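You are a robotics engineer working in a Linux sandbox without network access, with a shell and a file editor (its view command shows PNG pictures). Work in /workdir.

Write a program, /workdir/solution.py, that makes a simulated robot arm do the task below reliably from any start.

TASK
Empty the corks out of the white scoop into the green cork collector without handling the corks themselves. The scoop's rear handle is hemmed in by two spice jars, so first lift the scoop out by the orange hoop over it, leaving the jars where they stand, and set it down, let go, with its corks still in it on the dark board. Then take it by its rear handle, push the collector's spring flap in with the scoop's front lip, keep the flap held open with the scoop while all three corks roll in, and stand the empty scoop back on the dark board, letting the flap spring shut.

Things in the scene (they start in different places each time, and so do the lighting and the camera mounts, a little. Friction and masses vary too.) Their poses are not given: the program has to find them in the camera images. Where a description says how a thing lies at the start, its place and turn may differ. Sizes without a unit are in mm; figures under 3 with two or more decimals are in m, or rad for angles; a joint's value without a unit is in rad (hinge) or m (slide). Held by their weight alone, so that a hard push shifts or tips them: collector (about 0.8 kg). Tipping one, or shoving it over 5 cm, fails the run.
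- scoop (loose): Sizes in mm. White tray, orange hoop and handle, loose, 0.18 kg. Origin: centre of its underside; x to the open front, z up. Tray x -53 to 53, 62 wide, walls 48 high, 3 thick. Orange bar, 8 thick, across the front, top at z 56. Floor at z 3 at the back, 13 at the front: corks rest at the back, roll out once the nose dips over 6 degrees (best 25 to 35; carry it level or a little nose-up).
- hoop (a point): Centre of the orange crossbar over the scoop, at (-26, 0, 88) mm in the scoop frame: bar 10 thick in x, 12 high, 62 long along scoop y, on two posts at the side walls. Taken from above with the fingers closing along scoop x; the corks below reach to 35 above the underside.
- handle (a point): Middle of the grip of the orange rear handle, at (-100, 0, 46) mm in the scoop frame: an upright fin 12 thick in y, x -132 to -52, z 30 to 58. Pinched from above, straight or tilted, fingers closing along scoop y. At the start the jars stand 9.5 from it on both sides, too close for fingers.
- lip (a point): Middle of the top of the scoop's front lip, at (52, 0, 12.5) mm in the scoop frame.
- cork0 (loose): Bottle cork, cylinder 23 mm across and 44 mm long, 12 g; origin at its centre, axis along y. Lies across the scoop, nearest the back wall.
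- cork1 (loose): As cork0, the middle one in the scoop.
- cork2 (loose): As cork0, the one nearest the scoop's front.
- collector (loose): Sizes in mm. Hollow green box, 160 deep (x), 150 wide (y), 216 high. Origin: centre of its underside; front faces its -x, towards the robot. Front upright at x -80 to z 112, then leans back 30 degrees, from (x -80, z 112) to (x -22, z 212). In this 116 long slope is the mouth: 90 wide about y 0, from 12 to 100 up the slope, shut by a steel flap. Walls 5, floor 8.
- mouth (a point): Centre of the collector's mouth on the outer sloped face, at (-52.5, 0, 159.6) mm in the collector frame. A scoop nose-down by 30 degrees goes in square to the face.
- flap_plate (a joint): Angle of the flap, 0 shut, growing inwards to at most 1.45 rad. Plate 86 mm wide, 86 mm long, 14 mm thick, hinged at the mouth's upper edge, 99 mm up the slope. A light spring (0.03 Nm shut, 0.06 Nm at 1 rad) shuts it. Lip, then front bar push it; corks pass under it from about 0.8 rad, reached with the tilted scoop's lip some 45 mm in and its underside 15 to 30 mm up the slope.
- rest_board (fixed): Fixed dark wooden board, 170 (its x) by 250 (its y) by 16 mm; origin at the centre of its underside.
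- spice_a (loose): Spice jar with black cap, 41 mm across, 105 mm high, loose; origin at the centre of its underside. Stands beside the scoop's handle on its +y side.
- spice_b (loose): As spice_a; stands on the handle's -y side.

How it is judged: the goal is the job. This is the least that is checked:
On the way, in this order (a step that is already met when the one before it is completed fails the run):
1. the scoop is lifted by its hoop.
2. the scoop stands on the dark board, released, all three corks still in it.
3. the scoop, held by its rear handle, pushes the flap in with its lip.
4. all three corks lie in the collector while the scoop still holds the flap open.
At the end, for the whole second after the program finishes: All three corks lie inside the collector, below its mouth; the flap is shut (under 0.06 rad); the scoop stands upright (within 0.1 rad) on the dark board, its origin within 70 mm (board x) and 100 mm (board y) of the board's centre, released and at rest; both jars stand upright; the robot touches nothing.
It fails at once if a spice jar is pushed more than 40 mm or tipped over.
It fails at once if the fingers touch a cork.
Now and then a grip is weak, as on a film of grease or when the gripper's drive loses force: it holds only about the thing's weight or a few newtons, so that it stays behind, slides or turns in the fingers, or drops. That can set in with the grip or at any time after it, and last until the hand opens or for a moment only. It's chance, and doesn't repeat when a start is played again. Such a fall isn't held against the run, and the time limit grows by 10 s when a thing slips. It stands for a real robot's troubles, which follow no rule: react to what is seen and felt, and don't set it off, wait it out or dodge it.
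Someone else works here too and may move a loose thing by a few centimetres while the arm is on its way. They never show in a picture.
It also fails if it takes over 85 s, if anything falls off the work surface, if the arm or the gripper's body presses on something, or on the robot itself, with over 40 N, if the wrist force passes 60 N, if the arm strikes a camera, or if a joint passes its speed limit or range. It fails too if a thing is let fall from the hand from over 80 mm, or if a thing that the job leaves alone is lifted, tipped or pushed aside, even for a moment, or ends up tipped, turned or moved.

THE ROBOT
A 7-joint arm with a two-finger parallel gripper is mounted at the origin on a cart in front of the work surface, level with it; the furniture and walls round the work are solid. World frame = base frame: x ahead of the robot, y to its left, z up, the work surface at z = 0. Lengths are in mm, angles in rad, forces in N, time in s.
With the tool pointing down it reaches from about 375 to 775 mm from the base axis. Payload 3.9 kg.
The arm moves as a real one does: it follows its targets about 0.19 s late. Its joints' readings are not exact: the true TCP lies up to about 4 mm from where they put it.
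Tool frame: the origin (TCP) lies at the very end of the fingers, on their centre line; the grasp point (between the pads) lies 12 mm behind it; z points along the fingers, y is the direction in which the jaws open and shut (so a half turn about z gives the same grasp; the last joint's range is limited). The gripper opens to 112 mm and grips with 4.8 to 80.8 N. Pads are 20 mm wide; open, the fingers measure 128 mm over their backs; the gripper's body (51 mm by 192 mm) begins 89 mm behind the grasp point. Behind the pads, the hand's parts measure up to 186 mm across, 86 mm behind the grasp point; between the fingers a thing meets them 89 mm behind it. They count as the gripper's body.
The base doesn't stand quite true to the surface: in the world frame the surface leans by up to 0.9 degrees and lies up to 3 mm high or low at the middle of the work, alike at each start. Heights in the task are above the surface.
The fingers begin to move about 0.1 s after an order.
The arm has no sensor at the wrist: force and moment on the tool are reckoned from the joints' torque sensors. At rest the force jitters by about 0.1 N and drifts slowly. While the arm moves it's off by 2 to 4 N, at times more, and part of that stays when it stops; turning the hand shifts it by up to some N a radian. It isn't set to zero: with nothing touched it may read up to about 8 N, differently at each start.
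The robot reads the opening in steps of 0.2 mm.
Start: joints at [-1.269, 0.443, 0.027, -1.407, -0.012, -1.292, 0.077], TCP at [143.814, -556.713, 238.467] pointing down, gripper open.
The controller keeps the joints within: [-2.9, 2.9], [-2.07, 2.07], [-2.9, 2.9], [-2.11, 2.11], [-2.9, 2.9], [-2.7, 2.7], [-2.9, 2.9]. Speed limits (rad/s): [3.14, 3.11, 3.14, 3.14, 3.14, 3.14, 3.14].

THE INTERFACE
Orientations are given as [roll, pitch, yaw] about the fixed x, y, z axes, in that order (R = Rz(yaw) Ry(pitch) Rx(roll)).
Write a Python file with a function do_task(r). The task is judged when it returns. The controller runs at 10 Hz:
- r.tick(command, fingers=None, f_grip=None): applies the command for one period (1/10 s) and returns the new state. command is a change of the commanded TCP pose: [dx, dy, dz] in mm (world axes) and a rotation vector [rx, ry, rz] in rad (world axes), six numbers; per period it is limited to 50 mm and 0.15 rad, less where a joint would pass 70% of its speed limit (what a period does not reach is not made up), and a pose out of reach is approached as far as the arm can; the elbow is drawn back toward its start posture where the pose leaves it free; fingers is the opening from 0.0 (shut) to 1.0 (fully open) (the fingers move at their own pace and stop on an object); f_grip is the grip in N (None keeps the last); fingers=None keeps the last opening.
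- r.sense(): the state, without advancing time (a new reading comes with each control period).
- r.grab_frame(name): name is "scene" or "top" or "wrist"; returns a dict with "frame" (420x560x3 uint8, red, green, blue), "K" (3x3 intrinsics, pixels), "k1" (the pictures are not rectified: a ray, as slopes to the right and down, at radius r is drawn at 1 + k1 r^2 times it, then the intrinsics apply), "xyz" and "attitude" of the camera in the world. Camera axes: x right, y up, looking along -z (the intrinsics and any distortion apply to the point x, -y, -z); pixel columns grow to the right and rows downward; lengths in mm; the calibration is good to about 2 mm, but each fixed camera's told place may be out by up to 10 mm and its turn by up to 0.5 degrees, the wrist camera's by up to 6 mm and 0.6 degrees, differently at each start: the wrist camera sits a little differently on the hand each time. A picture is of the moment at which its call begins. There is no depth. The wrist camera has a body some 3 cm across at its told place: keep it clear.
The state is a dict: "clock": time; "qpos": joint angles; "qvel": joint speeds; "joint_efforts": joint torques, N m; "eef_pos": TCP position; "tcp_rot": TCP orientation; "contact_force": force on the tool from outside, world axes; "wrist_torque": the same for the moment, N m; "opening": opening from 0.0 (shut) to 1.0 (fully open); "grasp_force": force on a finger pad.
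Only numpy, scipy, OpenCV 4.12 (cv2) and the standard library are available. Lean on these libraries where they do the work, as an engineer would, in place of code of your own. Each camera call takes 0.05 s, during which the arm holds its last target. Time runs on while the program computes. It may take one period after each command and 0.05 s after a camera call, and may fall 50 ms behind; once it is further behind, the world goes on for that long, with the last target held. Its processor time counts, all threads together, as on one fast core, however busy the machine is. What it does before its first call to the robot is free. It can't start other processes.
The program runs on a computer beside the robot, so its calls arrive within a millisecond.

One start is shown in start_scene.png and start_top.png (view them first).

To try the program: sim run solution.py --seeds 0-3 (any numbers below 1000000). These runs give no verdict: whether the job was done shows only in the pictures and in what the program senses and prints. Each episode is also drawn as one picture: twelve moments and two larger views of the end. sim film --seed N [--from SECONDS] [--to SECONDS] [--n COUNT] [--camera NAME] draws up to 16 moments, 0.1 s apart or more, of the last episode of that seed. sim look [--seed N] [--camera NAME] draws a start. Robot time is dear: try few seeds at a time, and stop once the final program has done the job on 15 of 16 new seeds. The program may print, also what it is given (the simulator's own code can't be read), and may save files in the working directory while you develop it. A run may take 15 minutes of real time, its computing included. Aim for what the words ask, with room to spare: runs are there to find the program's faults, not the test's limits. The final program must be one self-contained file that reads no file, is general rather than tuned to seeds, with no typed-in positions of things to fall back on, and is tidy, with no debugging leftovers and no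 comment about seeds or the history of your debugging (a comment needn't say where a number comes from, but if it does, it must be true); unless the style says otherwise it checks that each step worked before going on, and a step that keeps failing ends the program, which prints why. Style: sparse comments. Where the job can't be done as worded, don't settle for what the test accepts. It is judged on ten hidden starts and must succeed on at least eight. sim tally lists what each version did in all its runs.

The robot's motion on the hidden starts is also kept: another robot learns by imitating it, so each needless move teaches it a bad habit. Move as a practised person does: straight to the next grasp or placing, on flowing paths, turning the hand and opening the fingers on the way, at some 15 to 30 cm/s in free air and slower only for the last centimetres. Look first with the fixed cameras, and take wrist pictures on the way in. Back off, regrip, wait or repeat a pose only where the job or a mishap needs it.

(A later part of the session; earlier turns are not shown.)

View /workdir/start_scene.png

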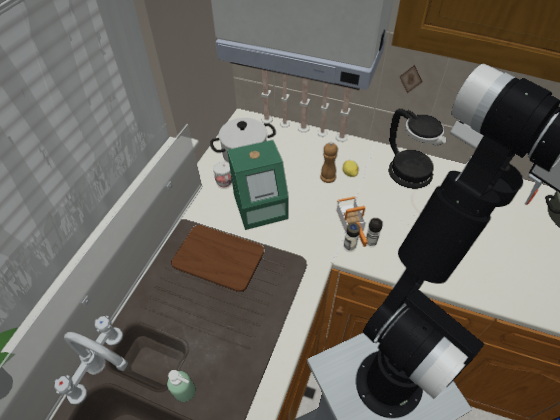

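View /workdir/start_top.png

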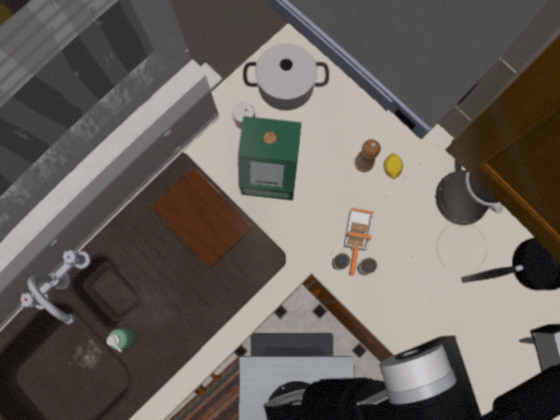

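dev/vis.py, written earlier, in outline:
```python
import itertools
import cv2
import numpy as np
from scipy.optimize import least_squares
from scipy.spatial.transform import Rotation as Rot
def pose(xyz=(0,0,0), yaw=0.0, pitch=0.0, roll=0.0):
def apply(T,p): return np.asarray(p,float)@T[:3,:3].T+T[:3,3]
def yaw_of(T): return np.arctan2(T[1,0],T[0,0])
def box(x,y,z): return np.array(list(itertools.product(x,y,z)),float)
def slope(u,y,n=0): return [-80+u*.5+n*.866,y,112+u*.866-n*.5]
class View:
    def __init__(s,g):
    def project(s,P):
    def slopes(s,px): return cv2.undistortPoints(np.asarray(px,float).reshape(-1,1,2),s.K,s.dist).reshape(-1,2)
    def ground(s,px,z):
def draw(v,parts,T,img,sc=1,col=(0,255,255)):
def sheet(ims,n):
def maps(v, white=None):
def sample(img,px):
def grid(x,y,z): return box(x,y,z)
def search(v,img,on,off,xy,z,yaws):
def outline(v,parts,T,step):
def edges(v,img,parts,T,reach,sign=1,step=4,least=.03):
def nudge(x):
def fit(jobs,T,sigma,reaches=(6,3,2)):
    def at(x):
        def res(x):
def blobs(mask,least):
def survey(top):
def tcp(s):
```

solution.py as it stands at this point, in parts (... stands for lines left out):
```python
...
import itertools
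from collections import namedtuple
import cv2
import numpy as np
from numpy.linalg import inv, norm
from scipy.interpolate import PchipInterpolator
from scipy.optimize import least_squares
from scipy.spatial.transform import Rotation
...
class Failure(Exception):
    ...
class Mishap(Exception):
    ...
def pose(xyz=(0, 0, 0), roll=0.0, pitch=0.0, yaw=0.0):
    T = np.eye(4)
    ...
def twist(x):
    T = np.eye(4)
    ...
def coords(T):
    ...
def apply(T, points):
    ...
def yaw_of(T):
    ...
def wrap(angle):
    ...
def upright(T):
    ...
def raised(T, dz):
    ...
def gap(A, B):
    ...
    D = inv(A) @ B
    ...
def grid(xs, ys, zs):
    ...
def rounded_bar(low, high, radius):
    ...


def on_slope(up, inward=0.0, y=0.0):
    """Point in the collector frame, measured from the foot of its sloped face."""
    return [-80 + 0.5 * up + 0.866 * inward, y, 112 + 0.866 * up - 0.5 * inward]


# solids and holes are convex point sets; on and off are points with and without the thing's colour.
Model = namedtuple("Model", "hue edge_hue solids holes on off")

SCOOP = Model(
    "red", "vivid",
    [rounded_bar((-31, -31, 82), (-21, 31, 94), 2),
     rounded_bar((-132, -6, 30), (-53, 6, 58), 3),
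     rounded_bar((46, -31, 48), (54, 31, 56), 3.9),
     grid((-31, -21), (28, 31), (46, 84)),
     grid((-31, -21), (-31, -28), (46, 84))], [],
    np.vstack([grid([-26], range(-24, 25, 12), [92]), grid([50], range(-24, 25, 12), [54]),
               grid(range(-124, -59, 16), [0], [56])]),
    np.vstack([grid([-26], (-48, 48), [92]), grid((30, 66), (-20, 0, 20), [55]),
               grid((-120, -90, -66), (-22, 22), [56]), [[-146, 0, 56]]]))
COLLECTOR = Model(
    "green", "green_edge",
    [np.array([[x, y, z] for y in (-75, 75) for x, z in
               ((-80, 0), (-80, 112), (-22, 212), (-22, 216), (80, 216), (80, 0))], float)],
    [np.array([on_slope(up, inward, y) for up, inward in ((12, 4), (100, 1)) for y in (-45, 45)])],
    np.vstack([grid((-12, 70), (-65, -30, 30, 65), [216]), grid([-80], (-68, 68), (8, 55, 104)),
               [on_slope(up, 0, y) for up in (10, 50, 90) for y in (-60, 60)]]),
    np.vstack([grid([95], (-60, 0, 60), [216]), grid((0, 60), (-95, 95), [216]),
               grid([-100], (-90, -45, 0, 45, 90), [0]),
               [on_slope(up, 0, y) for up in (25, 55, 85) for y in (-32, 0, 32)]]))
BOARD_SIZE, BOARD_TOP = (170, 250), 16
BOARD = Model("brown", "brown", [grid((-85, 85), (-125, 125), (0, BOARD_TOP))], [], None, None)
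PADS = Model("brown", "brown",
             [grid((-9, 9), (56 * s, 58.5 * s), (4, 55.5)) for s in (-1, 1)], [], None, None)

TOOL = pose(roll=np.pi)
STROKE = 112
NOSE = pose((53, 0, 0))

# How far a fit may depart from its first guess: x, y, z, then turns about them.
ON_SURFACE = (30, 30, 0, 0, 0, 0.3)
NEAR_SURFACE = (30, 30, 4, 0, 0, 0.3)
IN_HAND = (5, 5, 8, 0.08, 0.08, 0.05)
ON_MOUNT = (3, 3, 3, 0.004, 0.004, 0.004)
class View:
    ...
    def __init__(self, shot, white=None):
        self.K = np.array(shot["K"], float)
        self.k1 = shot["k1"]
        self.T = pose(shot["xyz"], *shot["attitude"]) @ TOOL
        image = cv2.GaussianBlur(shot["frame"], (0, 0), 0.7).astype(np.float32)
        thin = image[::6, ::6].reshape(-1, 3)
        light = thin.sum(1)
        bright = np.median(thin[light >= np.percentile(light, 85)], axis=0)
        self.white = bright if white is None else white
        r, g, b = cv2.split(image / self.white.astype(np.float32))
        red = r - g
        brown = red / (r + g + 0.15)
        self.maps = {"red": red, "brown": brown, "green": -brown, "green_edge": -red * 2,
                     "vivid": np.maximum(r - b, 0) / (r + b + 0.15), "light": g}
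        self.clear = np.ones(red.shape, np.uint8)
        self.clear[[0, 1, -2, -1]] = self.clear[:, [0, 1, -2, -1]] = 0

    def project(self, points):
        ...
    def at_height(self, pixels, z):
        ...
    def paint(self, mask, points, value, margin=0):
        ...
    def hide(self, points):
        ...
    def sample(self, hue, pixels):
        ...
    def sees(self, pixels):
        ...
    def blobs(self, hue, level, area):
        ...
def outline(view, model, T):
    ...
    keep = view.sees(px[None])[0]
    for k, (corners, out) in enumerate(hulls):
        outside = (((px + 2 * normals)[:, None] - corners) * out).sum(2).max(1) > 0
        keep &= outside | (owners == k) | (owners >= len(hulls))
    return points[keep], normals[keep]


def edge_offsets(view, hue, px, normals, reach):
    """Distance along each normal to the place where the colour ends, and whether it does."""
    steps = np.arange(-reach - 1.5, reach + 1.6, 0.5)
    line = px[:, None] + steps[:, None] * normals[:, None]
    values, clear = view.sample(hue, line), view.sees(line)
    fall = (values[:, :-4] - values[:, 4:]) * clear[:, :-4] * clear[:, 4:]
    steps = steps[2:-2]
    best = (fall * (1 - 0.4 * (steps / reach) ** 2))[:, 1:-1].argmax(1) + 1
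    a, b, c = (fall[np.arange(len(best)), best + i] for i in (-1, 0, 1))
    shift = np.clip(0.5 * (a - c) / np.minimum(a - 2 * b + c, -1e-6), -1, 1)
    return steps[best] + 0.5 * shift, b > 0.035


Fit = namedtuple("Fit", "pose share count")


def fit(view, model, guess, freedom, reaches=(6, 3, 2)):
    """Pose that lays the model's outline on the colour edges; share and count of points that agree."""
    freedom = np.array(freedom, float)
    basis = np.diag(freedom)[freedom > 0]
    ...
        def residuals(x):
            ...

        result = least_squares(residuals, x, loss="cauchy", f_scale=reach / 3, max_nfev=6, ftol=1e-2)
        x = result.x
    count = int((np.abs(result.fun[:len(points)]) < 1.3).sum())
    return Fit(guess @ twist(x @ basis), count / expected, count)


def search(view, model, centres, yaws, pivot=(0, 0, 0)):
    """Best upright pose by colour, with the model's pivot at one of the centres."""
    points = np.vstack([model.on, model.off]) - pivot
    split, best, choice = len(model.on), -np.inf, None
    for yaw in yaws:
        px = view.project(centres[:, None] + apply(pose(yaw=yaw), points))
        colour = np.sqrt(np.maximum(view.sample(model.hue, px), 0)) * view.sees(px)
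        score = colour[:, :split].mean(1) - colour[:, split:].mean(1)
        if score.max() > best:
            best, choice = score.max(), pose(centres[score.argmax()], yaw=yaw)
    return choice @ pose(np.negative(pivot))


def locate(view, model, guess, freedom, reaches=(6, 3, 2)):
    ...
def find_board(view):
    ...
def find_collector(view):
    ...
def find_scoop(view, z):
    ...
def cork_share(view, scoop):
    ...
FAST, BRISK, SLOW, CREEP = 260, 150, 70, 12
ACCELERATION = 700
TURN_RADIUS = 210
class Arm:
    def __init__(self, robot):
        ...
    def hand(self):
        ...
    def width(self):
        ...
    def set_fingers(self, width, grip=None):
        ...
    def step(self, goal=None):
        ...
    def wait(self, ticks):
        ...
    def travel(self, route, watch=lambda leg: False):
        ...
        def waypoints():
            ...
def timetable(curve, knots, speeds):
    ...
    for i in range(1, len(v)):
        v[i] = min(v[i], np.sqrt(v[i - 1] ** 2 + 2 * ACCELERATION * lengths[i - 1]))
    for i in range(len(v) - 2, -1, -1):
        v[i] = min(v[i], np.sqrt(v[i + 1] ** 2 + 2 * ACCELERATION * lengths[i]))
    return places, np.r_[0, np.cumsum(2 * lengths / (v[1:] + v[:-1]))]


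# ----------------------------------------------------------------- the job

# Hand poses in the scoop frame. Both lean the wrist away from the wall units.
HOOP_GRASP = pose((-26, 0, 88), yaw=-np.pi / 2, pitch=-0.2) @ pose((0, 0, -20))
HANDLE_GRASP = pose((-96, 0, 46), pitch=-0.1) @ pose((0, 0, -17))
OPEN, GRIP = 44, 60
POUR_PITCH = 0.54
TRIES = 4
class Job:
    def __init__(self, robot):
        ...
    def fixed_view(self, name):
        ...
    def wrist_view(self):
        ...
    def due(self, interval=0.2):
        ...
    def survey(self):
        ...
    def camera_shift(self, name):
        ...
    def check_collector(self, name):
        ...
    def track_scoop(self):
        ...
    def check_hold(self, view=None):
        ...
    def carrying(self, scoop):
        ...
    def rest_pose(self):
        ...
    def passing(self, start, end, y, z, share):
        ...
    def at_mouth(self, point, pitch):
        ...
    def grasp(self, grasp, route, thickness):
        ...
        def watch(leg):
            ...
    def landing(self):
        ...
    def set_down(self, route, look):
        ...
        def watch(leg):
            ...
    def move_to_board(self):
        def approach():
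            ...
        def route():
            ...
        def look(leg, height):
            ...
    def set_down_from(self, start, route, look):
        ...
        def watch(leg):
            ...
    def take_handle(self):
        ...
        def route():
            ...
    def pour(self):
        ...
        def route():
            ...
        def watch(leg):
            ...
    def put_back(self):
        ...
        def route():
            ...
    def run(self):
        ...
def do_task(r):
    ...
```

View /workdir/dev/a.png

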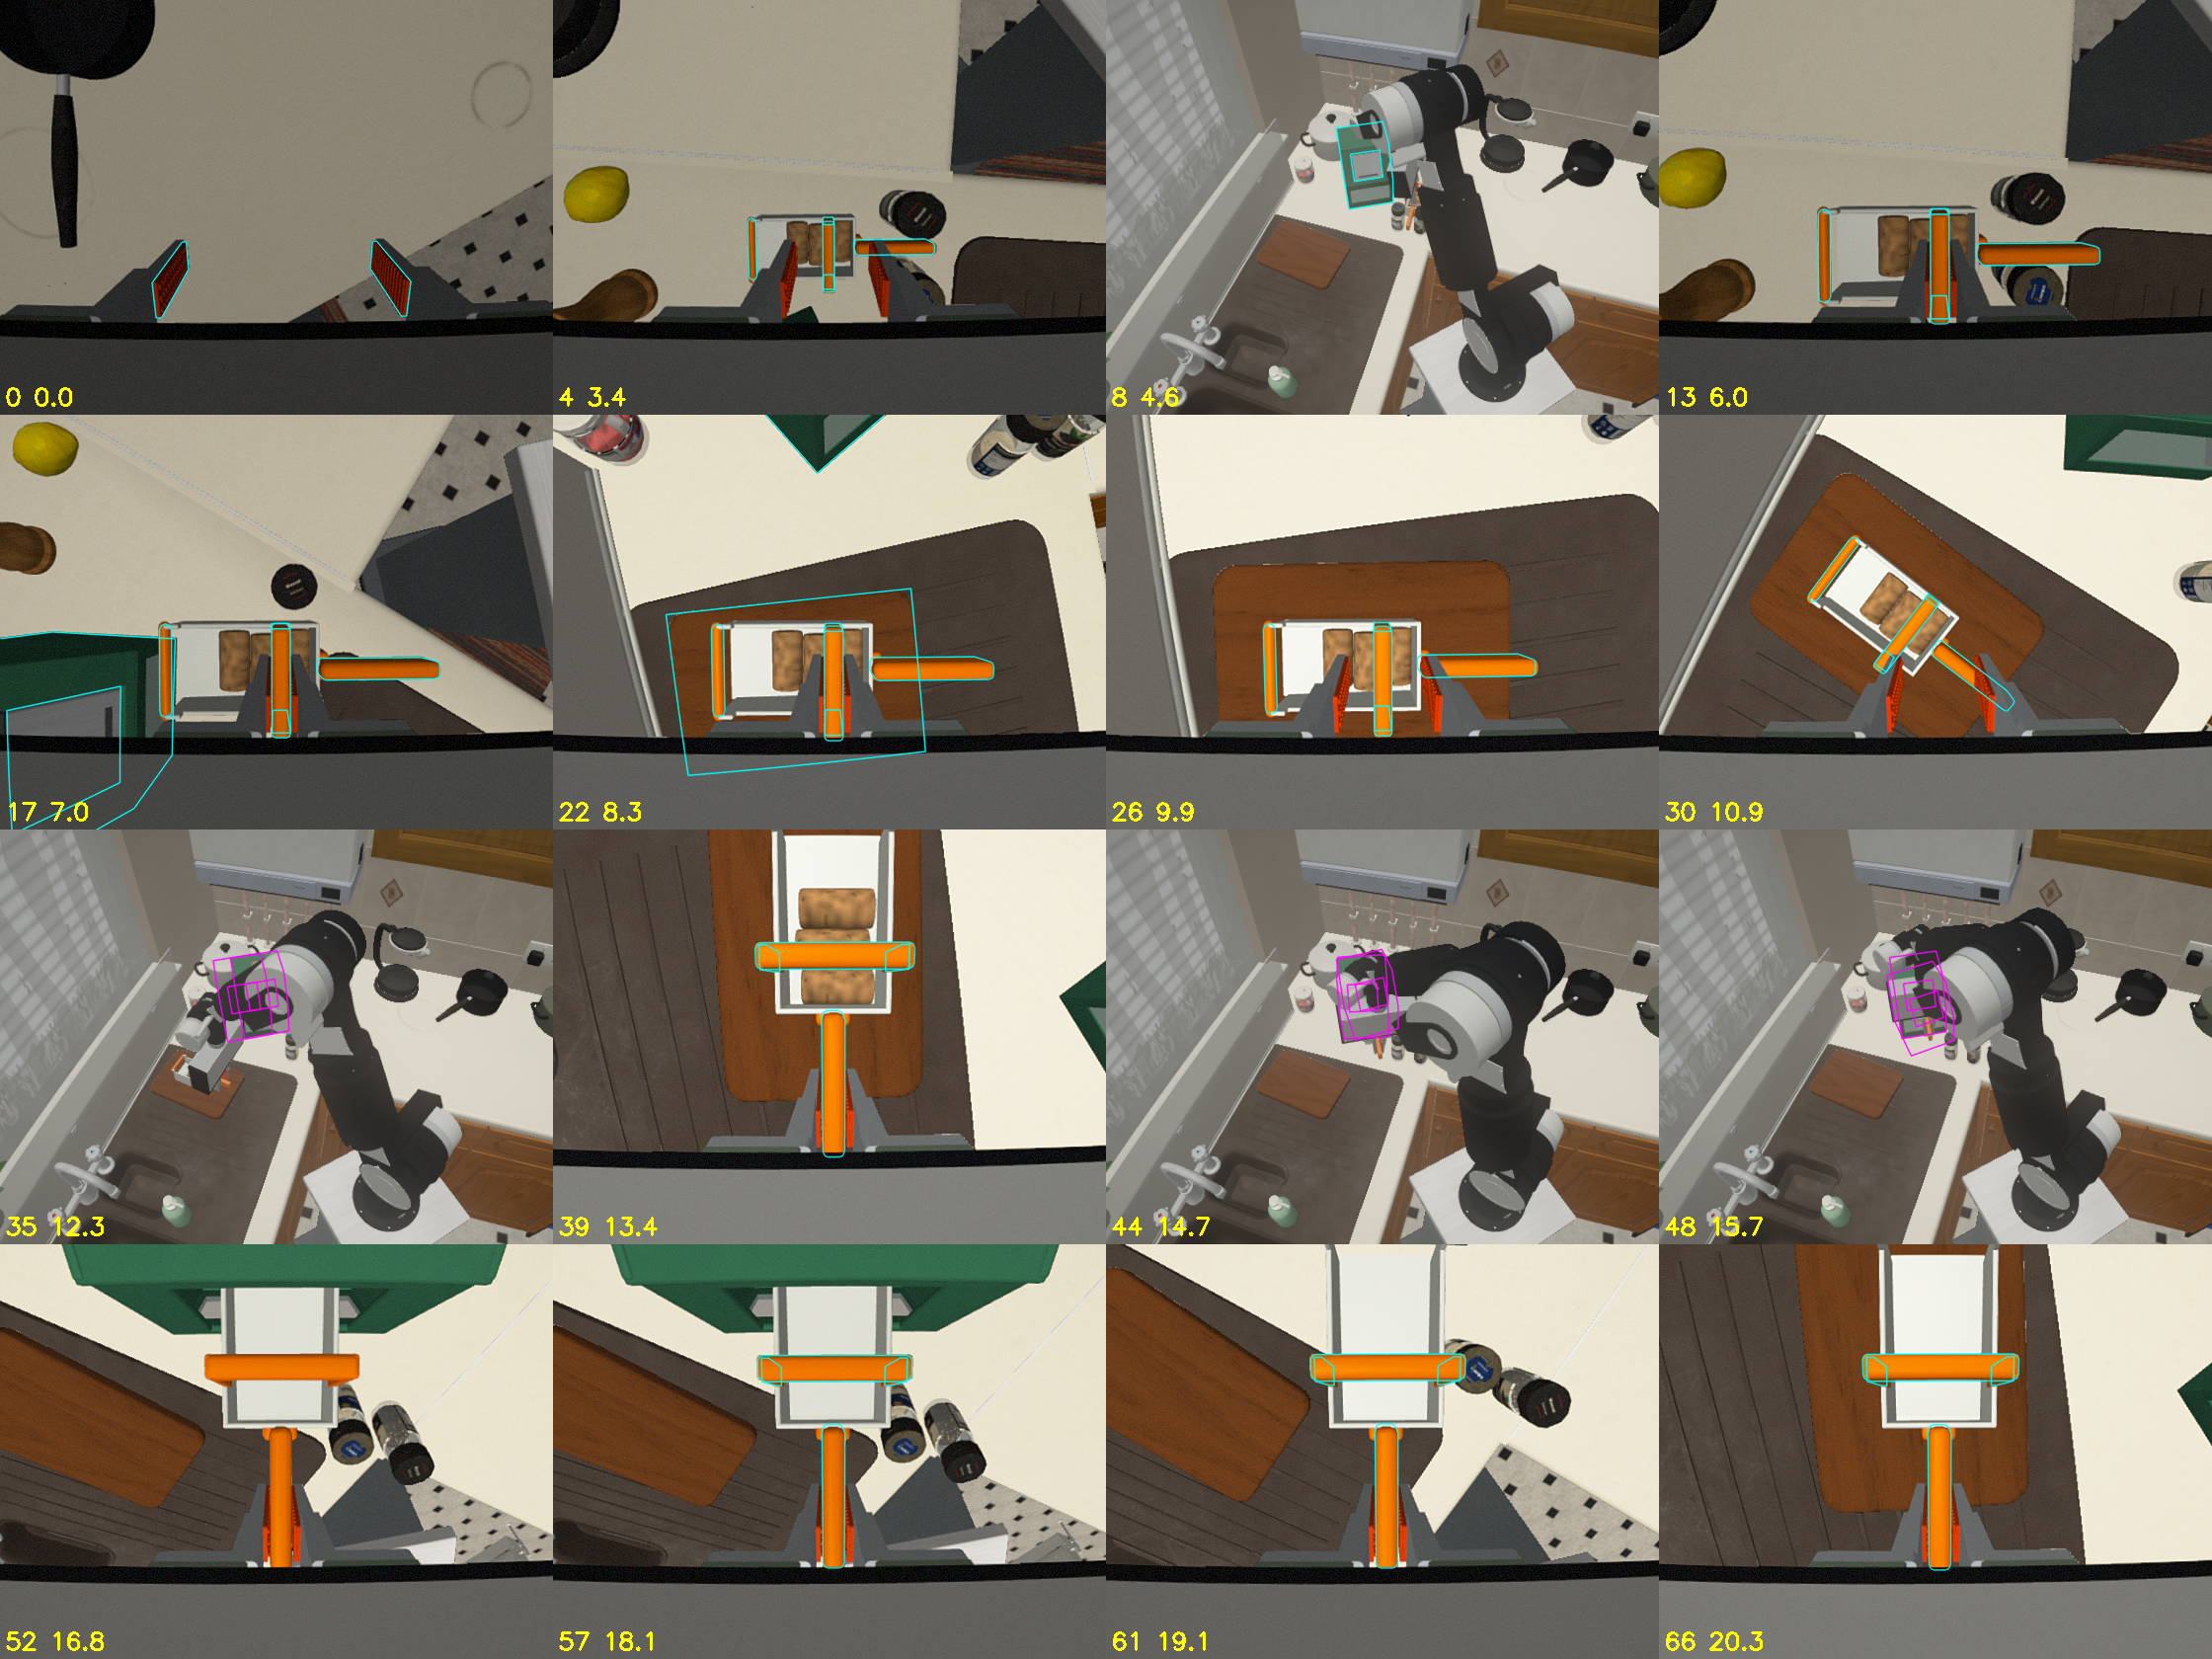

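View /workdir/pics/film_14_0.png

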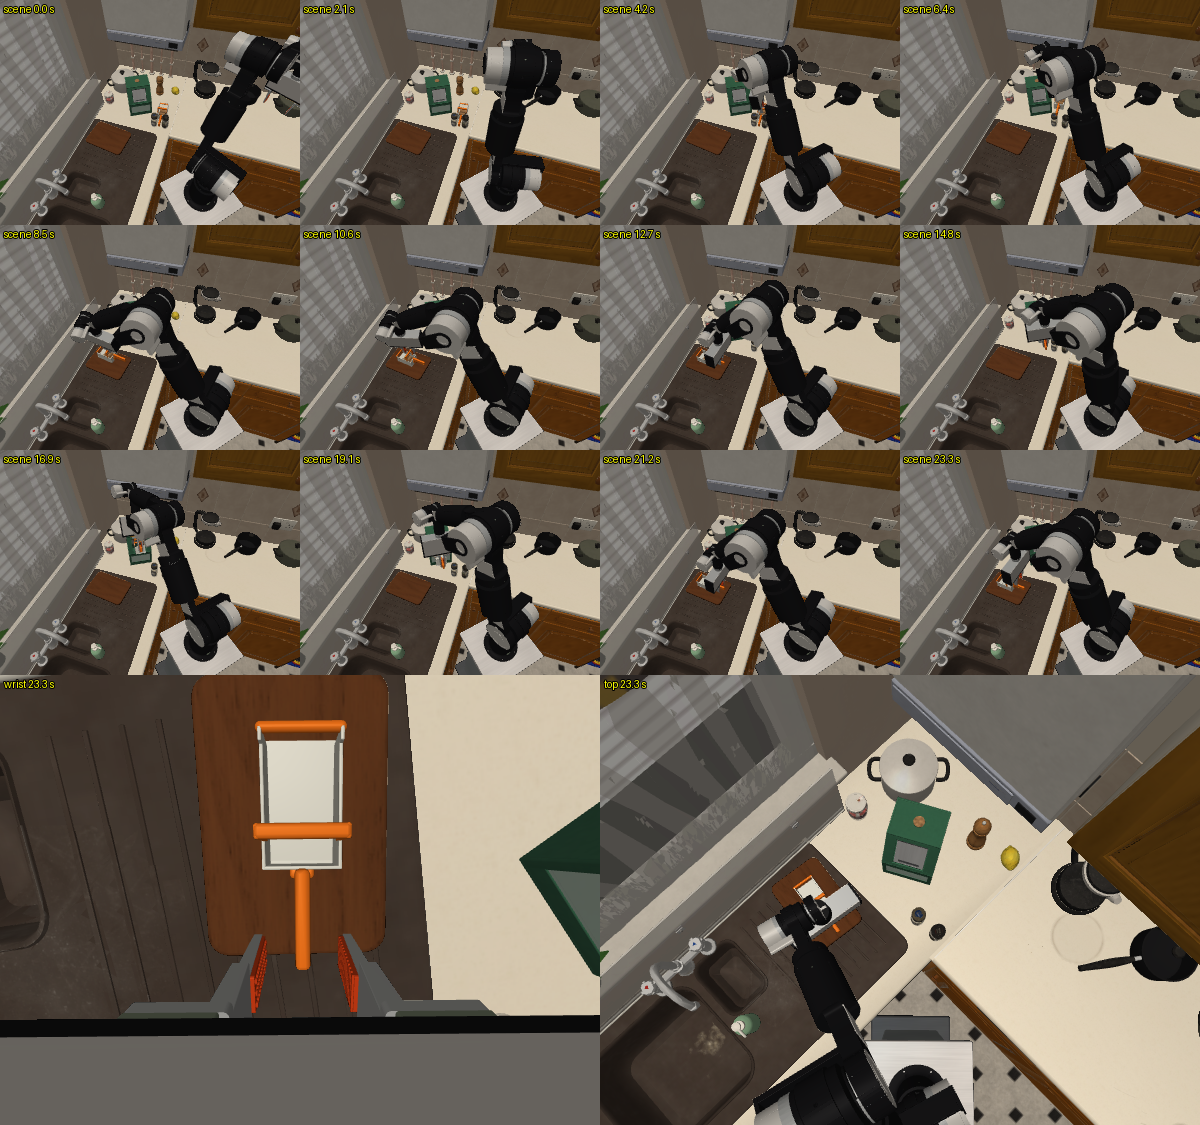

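```bash
cd /workdir; cat > dev/z.py <<'E'
import sys,pickle; sys.path[:0]=['/workdir','/workdir/dev']
import numpy as np, cv2, solution as S
from vis import draw, sheet
L=pickle.load(open('/workdir/dev/log/6547363921.pkl','rb'))
ims=[]
for i,(y,x) in ((13,(180,130)),(31,(60,130)),(39,(100,130)),(45,(100,130))):
    f=[f for f in L['fits'] if f['i']==i and f['m']=='SCOOP'][0]; g=L['shots'][i]
    v=S.View(g); v.T=f['T']; im=cv2.resize(g['frame'],None,fx=4,fy=4,interpolation=cv2.INTER_CUBIC)
    P,N=S.outline(v,S.SCOOP,f['pose'])
    for q in v.project(S.apply(f['pose'],P)): cv2.circle(im,tuple(int(a) for a in (q+.5)*4),2,(0,255,255),-1)
    ims.append(im[y*4:y*4+760,x*4+40:x*4+1200])
cv2.imwrite('dev/a.png',sheet(ims,2))
E
python3 dev/z.py
```

View /workdir/dev/a.png

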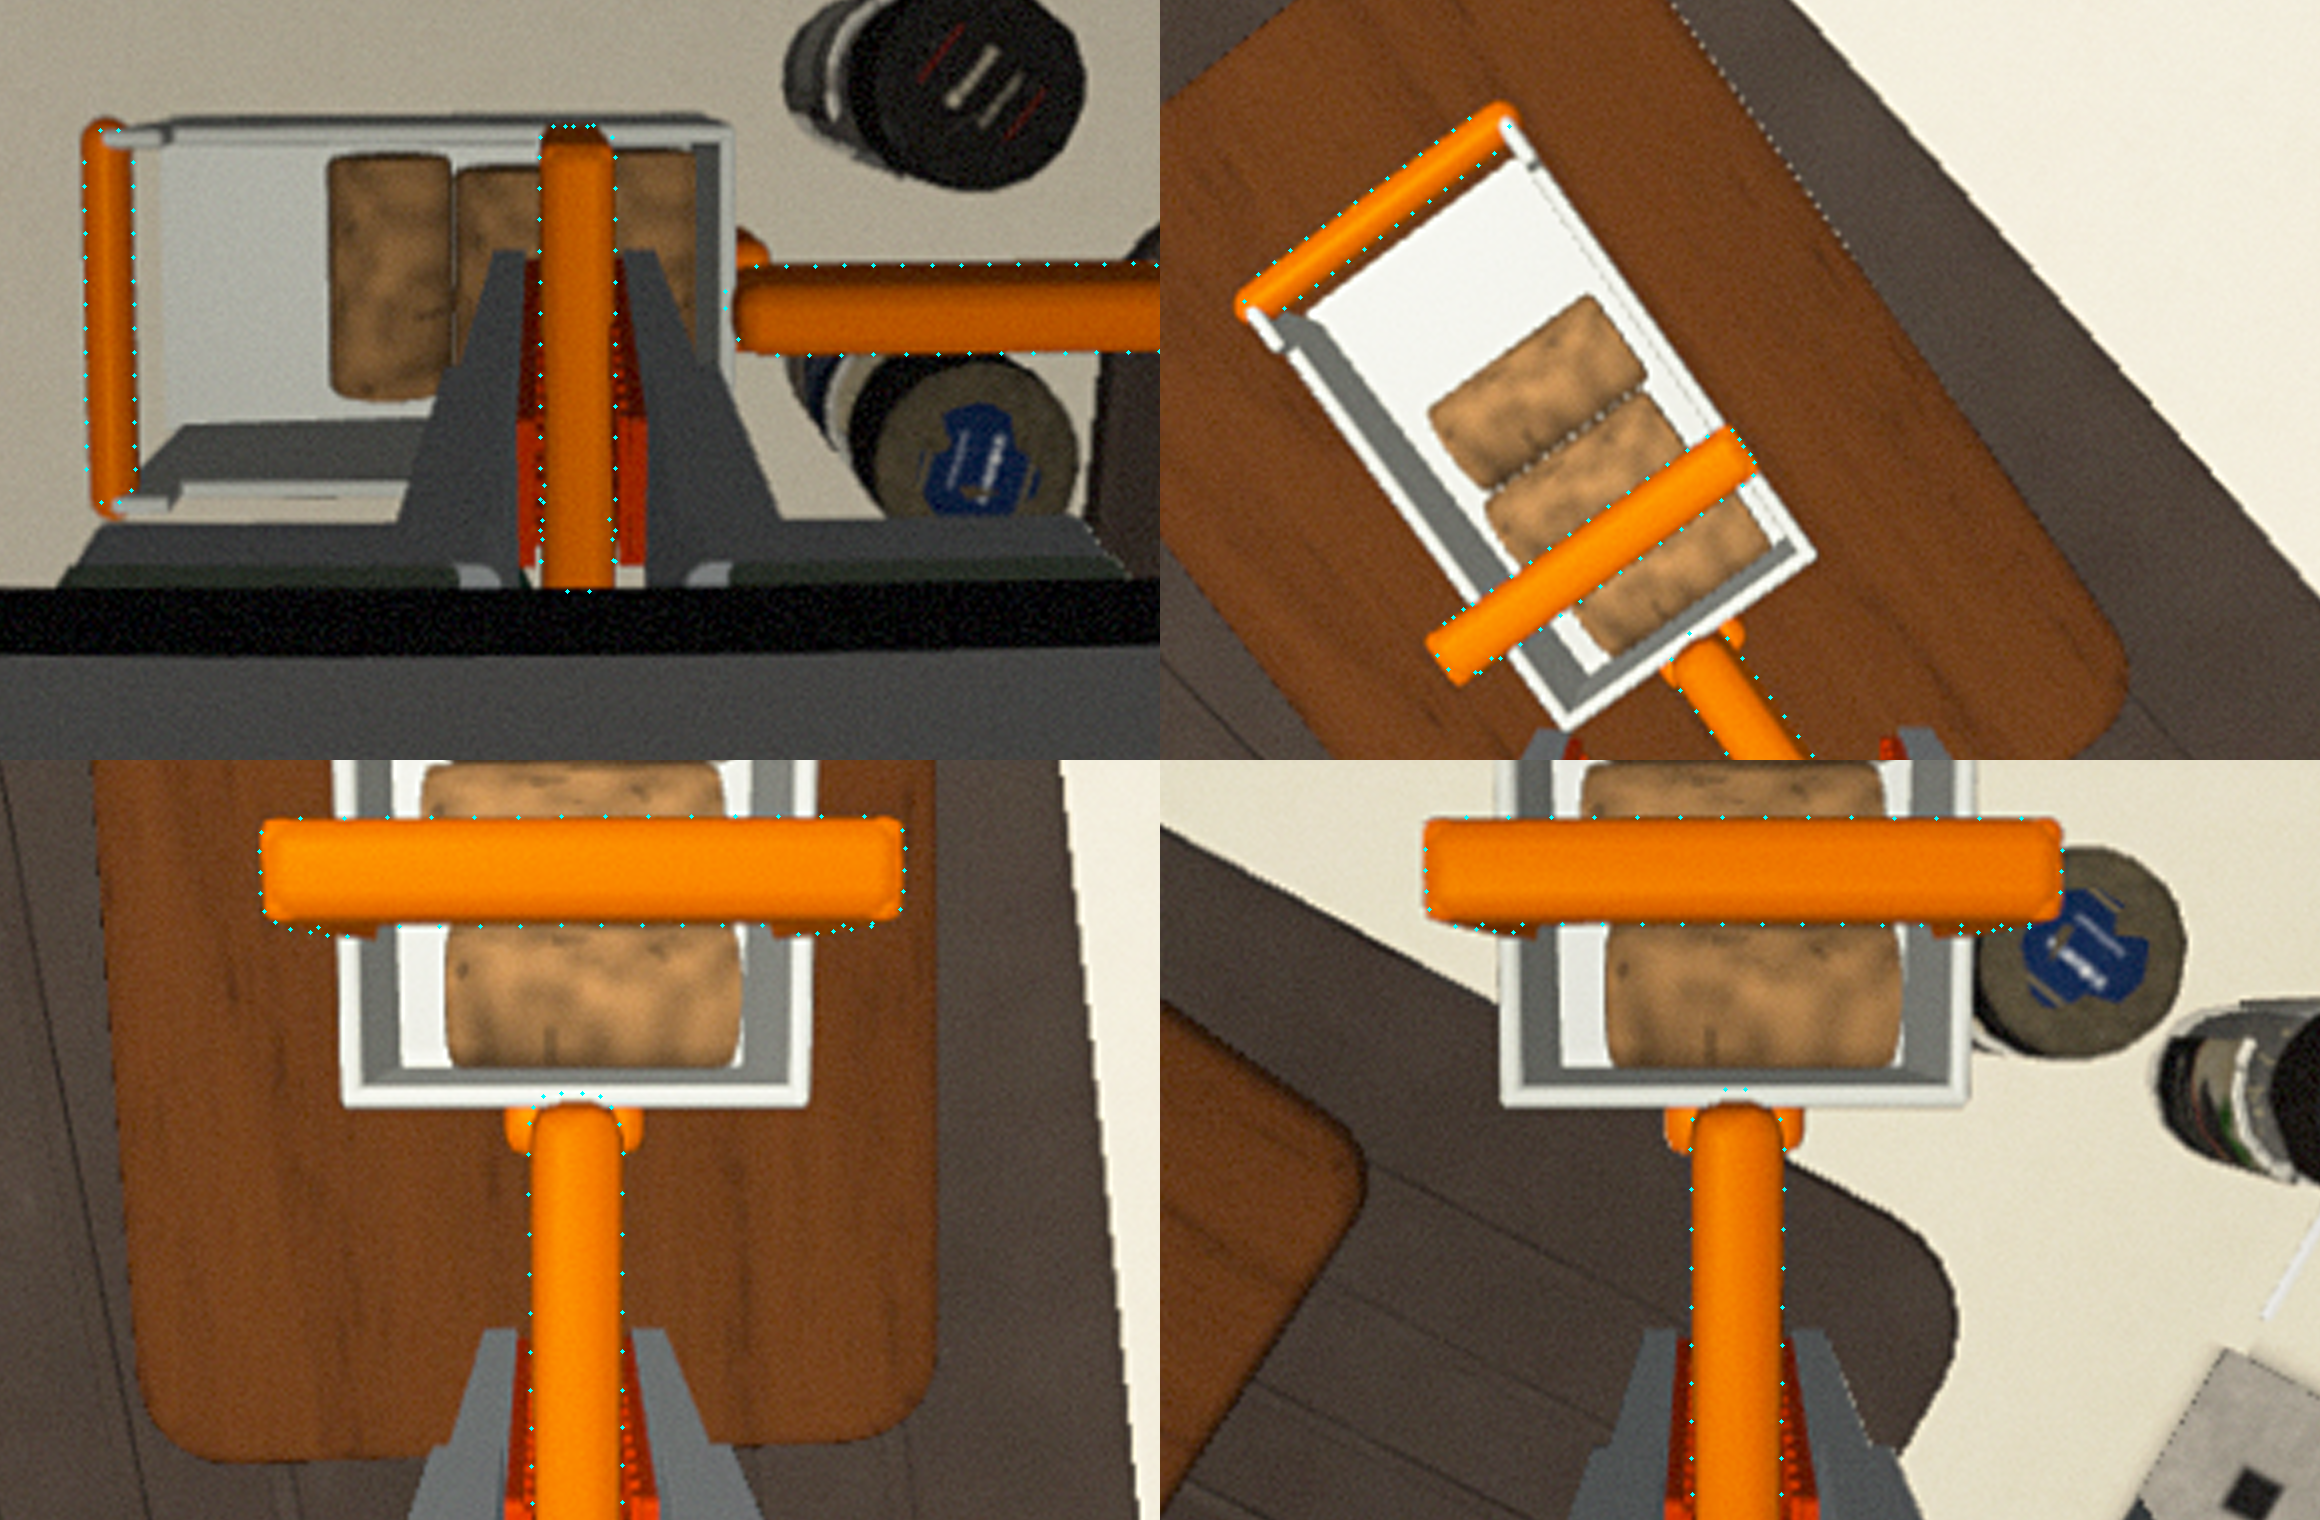

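```bash
cd /workdir; python3 - <<'E'
s=open('solution.py').read()
s=s[:s.index('# ----------------------------------------------------------------- the job')]
def rep(a,b):
    global s
    assert s.count(a)==1,a
    s=s.replace(a,b)
rep('''    [rounded_bar((-31, -31, 82), (-21, 31, 94), 2),
     rounded_bar((-132, -6, 30), (-53, 6, 58), 3),
     rounded_bar((46, -31, 48), (54, 31, 56), 3.9),''','''    [rounded_bar((-31, -31, 82), (-21, 31, 94), 1.5),
     rounded_bar((-132, -6, 30), (-54, 6, 58), 4),
     rounded_bar((46, -33.5, 48), (54, 33.5, 56), 3.9),''')
rep('''# solids and holes are convex point sets; on and off are points with and without the thing's colour.
Model = namedtuple("Model", "hue edge_hue solids holes on off")''','''# hues name the colour maps that find the thing, pick its edges and place them exactly.
# solids and holes are convex point sets; on and off are points with and without its colour.
Model = namedtuple("Model", "hues solids holes on off")''')
rep('"red", "vivid",\n','("red", "vivid", "unblue"),\n')
rep('"green", "green_edge",\n','("green", "unred", "unred"),\n')
rep('Model("brown", "brown", [grid((-85','Model(("brown", "brown", "red"), [grid((-85')
rep('Model("brown", "brown",\n','Model(("brown", "brown", "brown"),\n')
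rep('''"green_edge": -red * 2,
                     "vivid": np.maximum(r - b, 0) / (r + b + 0.15), "light": g}''','''"unred": -2 * red,
                     "vivid": np.maximum(r - b, 0) / (r + b + 0.15), "unblue": 0.15 * r - b,
                     "light": g}''')
a=s.index('def edge_offsets'); b=s.index('Fit = namedtuple')
s=s[:a]+'''def edge_offsets(view, model, px, normals, reach):
    """Distance along each normal to the place where the colour ends, and whether it does."""
    steps = np.arange(-reach - 3, reach + 3.1, 0.5)
    line = px[:, None] + steps[:, None] * normals[:, None]
    clear = view.sees(line)
    rough, exact = ((v[:, :-4] - v[:, 4:]) * (clear[:, :-4] & clear[:, 4:])
                    for v in (view.sample(hue, line) for hue in model.hues[1:]))
    steps, rows = steps[2:-2], np.arange(len(px))
    best = (rough * (1 - 0.4 * (steps / reach) ** 2))[:, 4:-4].argmax(1) + 4
    found = rough[rows, best] > 0.035
    best += exact[rows[:, None], best[:, None] + np.arange(-3, 4)].argmax(1) - 3
    a, b, c = (exact[rows, best + i] for i in (-1, 0, 1))
    shift = np.clip(0.5 * (a - c) / np.minimum(a - 2 * b + c, -1e-6), -1, 1)
    return steps[best] + 0.5 * shift, found


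'''+s[b:]
a=s.index('def fit('); b=s.index('def search(')
s=s[:a]+'''def fit(view, model, guess, freedom, reaches=(6, 3, 2), pivot=(0, 0, 0)):
    """Pose that lays the model's outline on the colour edges; share and count of points that agree."""
    basis = np.diag(freedom)[np.greater(freedom, 0)].astype(float)
    to_pivot, from_pivot = guess @ pose(pivot), pose(np.negative(pivot))

    def placed(x):
        return to_pivot @ twist(x @ basis) @ from_pivot

    def residuals(x):
        return np.r_[(view.project(apply(placed(x), points)) * normals).sum(1) - targets, x]

    x = np.zeros(len(basis))
    for reach in reaches:
        points, normals = outline(view, model, placed(x))
        expected = len(points)
        if expected < 12:
            return Fit(guess, 0.0, 0)
        px = view.project(apply(placed(x), points))
        offsets, found = edge_offsets(view, model, px, normals, reach)
        targets = ((px * normals).sum(1) + offsets)[found]
        points, normals = points[found], normals[found]
        x = least_squares(residuals, x, loss="cauchy", f_scale=reach / 3, max_nfev=6, ftol=1e-2).x
    count = int((np.abs(residuals(x)[:len(points)]) < 1.3).sum())
    return Fit(placed(x), count / expected, count)


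'''+s[b:]
rep('view.sample(model.hue, px)','view.sample(model.hues[0], px)')
open('dev/head.py','w').write(s)
E
cat > dev/z.py <<'E'
import sys,pickle,time; sys.path[:0]=['/workdir','/workdir/dev']
import numpy as np, cv2, head as S
np.set_printoptions(precision=1,suppress=True,linewidth=200)
L=pickle.load(open('/workdir/dev/log/6547363921.pkl','rb'))
c=lambda T:S.coords(T)*[1,1,1,57.3,57.3,57.3]
w=S.View(L['shots'][0]).white; w=w*230/w.max(); held=None
for f in L['fits']:
    g=L['shots'][f['i']]
    if g['name']!='wrist' or f['hand'] is None or not f['count']: continue
    v=S.View(g,w); v.T=f['T']; v.clear=np.unpackbits(f['clear']).reshape(420,560)
    t=time.time()
    o=S.fit(v,getattr(S,f['m']),f['pose'],S.NEAR_SURFACE if f['free'][3]==0 else S.IN_HAND); t=time.time()-t
    x=''
    if f['i']==36: held=np.linalg.inv(f['hand'])@S.fit(v,S.SCOOP,S.raised(f['pose'],-3.5),S.ON_SURFACE).pose
    if f['i']>=36:
        k=S.fit(v,S.SCOOP,f['hand']@held,(0,0,0,0,.1,0),pivot=(-96,0,44)); x=(c(np.linalg.inv(f['hand'])@k.pose),round(k.share,2))
    print(f['i'],f['m'][:4],'%.2f %.3f'%(o.share,t),o.count,c(np.linalg.inv(f['hand'])@o.pose) if f['free'][3] else c(o.pose),x)
E
python3 dev/z.py
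```

```text
3 SCOO 0.96 0.035 26 [561.5 -88.2  -5.4   0.    0.  -39.8] 
4 SCOO 0.97 0.032 68 [561.4 -89.5  -4.9   0.    0.  -40. ] 
5 SCOO 0.97 0.030 83 [561.7 -89.9  -4.    0.    0.  -39.9] 
6 SCOO 0.94 0.031 74 [561.9 -90.1  -3.5   0.    0.  -39.9] 
7 SCOO 0.99 0.021 82 [562.  -90.4  -3.2   0.    0.  -39.9] 
9 SCOO 0.94 0.018 68 [561.1 -89.8  -2.3   0.    0.  -39.8] 
10 SCOO 0.93 0.025 70 [-19.4  25.  -63.2  13.3   0.5  90.3] 
11 SCOO 0.91 0.025 68 [-19.2  24.9 -63.2  13.2   0.5  90.3] 
12 SCOO 0.93 0.024 70 [-19.1  25.  -63.3  13.    0.5  90.3] 
13 SCOO 0.94 0.031 66 [-18.8  24.9 -63.2  12.7   0.6  90.4] 
14 SCOO 0.96 0.025 67 [-18.5  24.9 -63.4  12.2   0.6  90.3] 
15 SCOO 0.91 0.023 64 [-18.6  24.8 -63.2  12.6   0.6  90.3] 
16 SCOO 0.91 0.024 68 [-19.2  25.  -63.1  13.2   0.5  90.3] 
17 SCOO 0.87 0.024 65 [-19.7  24.9 -62.9  13.6   0.5  90.4] 
17 COLL 0.97 0.013 30 [709.6  22.4 -13.3   0.    0.  -16.2] 
18 SCOO 0.92 0.025 69 [-19.1  24.9 -63.   13.1   0.6  90.4] 
18 COLL 0.98 0.012 53 [706.2  21.3  -7.8   0.    0.  -15.4] 
19 SCOO 0.93 0.023 66 [-18.6  25.  -63.5  12.3   0.5  90.3] 
19 COLL 0.75 0.015 80 [704.2  19.9  -2.    0.    0.  -16.1] 
20 SCOO 0.96 0.023 68 [-18.6  25.1 -63.7  12.3   0.5  90.3] 
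20 COLL 0.76 0.016 66 [704.3  19.3  -2.8   0.    0.  -15.7] 
21 SCOO 0.99 0.024 70 [-18.6  25.1 -63.4  12.3   0.5  90.3] 
21 COLL 0.98 0.014 44 [705.   18.1  -3.6   0.    0.  -15.8] 
22 SCOO 0.96 0.024 68 [-18.3  25.  -63.4  12.2   0.6  90.2] 
22 COLL 1.00 0.016 16 [705.3  16.9  -2.7   0.    0.  -15.7] 
22 BOAR 0.86 0.012 25 [544.3 307.7   2.6   0.    0.  129.2] 
23 SCOO 0.96 0.027 69 [-18.1  25.  -63.3  11.9   0.5  90.2] 
24 SCOO 0.96 0.027 69 [-17.9  25.  -63.2  11.7   0.5  90.2] 
25 SCOO 0.97 0.019 78 [559.1 309.5  19.7   0.    0.   38.1] 
26 SCOO 0.97 0.021 77 [558.9 309.5  19.7   0.    0.   38.1] 
27 SCOO 0.93 0.019 75 [558.5 309.6  19.5   0.    0.   38.2] 
28 SCOO 0.82 0.019 69 [558.4 309.4  19.3   0.    0.   38.2] 
29 SCOO 0.78 0.020 53 [558.1 309.4  19.2   0.    0.   38.5] 
30 SCOO 0.79 0.021 58 [558.4 308.9  19.1   0.    0.   38.2] 
31 SCOO 0.82 0.023 78 [558.5 308.5  19.7   0.    0.   38.2] 
32 SCOO 0.89 0.020 96 [558.9 308.3  19.6   0.    0.   38.2] 
33 SCOO 0.96 0.019 100 [559.  308.3  20.3   0.    0.   38.3] 
34 SCOO 0.96 0.020 100 [559.  308.5  20.9   0.    0.   38.4] 
36 SCOO 0.89 0.018 55 [559.6 309.6  22.    0.    0.   38.7] (array([ 94.3,   0.1, -39.6,   0. ,   5.6,   0.1]), 0.82)
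37 SCOO 0.92 0.022 55 [ 95.1  -0.3 -37.   -0.5   5.1   0.1] (array([ 94.3,   0.1, -39.7,   0. ,   5.6,   0.1]), 0.82)
39 SCOO 0.92 0.026 55 [ 95.1  -0.4 -36.9  -0.6   5.1   0.1] (array([ 94.3,   0.1, -39.7,   0. ,   5.6,   0.1]), 0.82)
41 SCOO 0.92 0.022 55 [ 95.   -0.5 -37.5  -0.7   5.1   0.2] (array([ 94.3,   0.1, -39.7,   0. ,   5.6,   0.1]), 0.81)
43 SCOO 0.93 0.024 56 [ 95.1  -0.4 -37.6  -0.6   5.1   0.2] (array([ 94.3,   0.1, -39.7,   0. ,   5.6,   0.1]), 0.82)
45 SCOO 0.90 0.024 56 [ 94.9  -0.9 -37.8  -0.9   5.2   0.1] (array([ 94.3,   0.1, -39.7,   0. ,   5.6,   0.1]), 0.82)
47 SCOO 0.90 0.023 56 [ 94.9  -0.2 -38.   -0.5   5.2   0.1] (array([ 94.3,   0.1, -39.7,   0. ,   5.6,   0.1]), 0.82)
49 SCOO 0.90 0.024 56 [ 94.9  -0.3 -38.   -0.5   5.2   0.1] (array([ 94.3,   0.1, -39.7,   0. ,   5.6,   0.1]), 0.82)
51 SCOO 0.90 0.022 56 [ 95.1  -0.7 -38.3  -0.7   5.2   0.1] (array([ 94.2,   0.1, -39.9,   0. ,   5.7,   0.1]), 0.85)
57 SCOO 0.92 0.021 54 [ 94.4   0.2 -40.   -0.2   6.1   0.3] (array([ 92.9,   0.1, -42. ,   0. ,   7. ,   0.1]), 0.83)
58 SCOO 0.92 0.021 56 [ 94.1  -0.6 -41.1  -0.7   6.5   0. ] (array([ 92.5,   0.1, -42.6,   0. ,   7.5,   0.1]), 0.85)
59 SCOO 0.92 0.020 56 [ 94.   -0.4 -41.2  -0.5   6.6   0.1] (array([ 92.5,   0.1, -42.7,   0. ,   7.5,   0.1]), 0.85)
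60 SCOO 0.92 0.021 56 [ 94.2  -0.  -41.1  -0.3   6.5   0.2] (array([ 92.5,   0.1, -42.8,   0. ,   7.5,   0.1]), 0.85)
61 SCOO 0.92 0.022 55 [ 94.1   0.3 -41.   -0.1   6.5   0.3] (array([ 92.4,   0.1, -42.8,   0. ,   7.6,   0.1]), 0.83)
62 SCOO 0.92 0.021 56 [ 94.3  -0.3 -40.8  -0.6   6.4   0.3] (array([ 92.4,   0.1, -42.8,   0. ,   7.6,   0.1]), 0.81)
63 SCOO 0.92 0.027 55 [ 94.2  -0.5 -40.7  -0.7   6.5   0.2] (array([ 92.4,   0.1, -42.8,   0. ,   7.6,   0.1]), 0.83)
64 SCOO 0.92 0.026 55 [ 94.3  -0.3 -40.6  -0.6   6.4   0.3] (array([ 92.4,   0.1, -42.8,   0. ,   7.6,   0.1]), 0.8)
65 SCOO 0.92 0.031 56 [ 94.2   0.2 -40.9  -0.4   6.5   0.5] (array([ 92.3,   0.1, -42.9,   0. ,   7.6,   0.1]), 0.75)
66 SCOO 0.92 0.033 54 [ 94.3   0.1 -40.1  -0.3   6.4   0.3] (array([ 92.4,   0.1, -42.8,   0. ,   7.5,   0.1]), 0.85)
```

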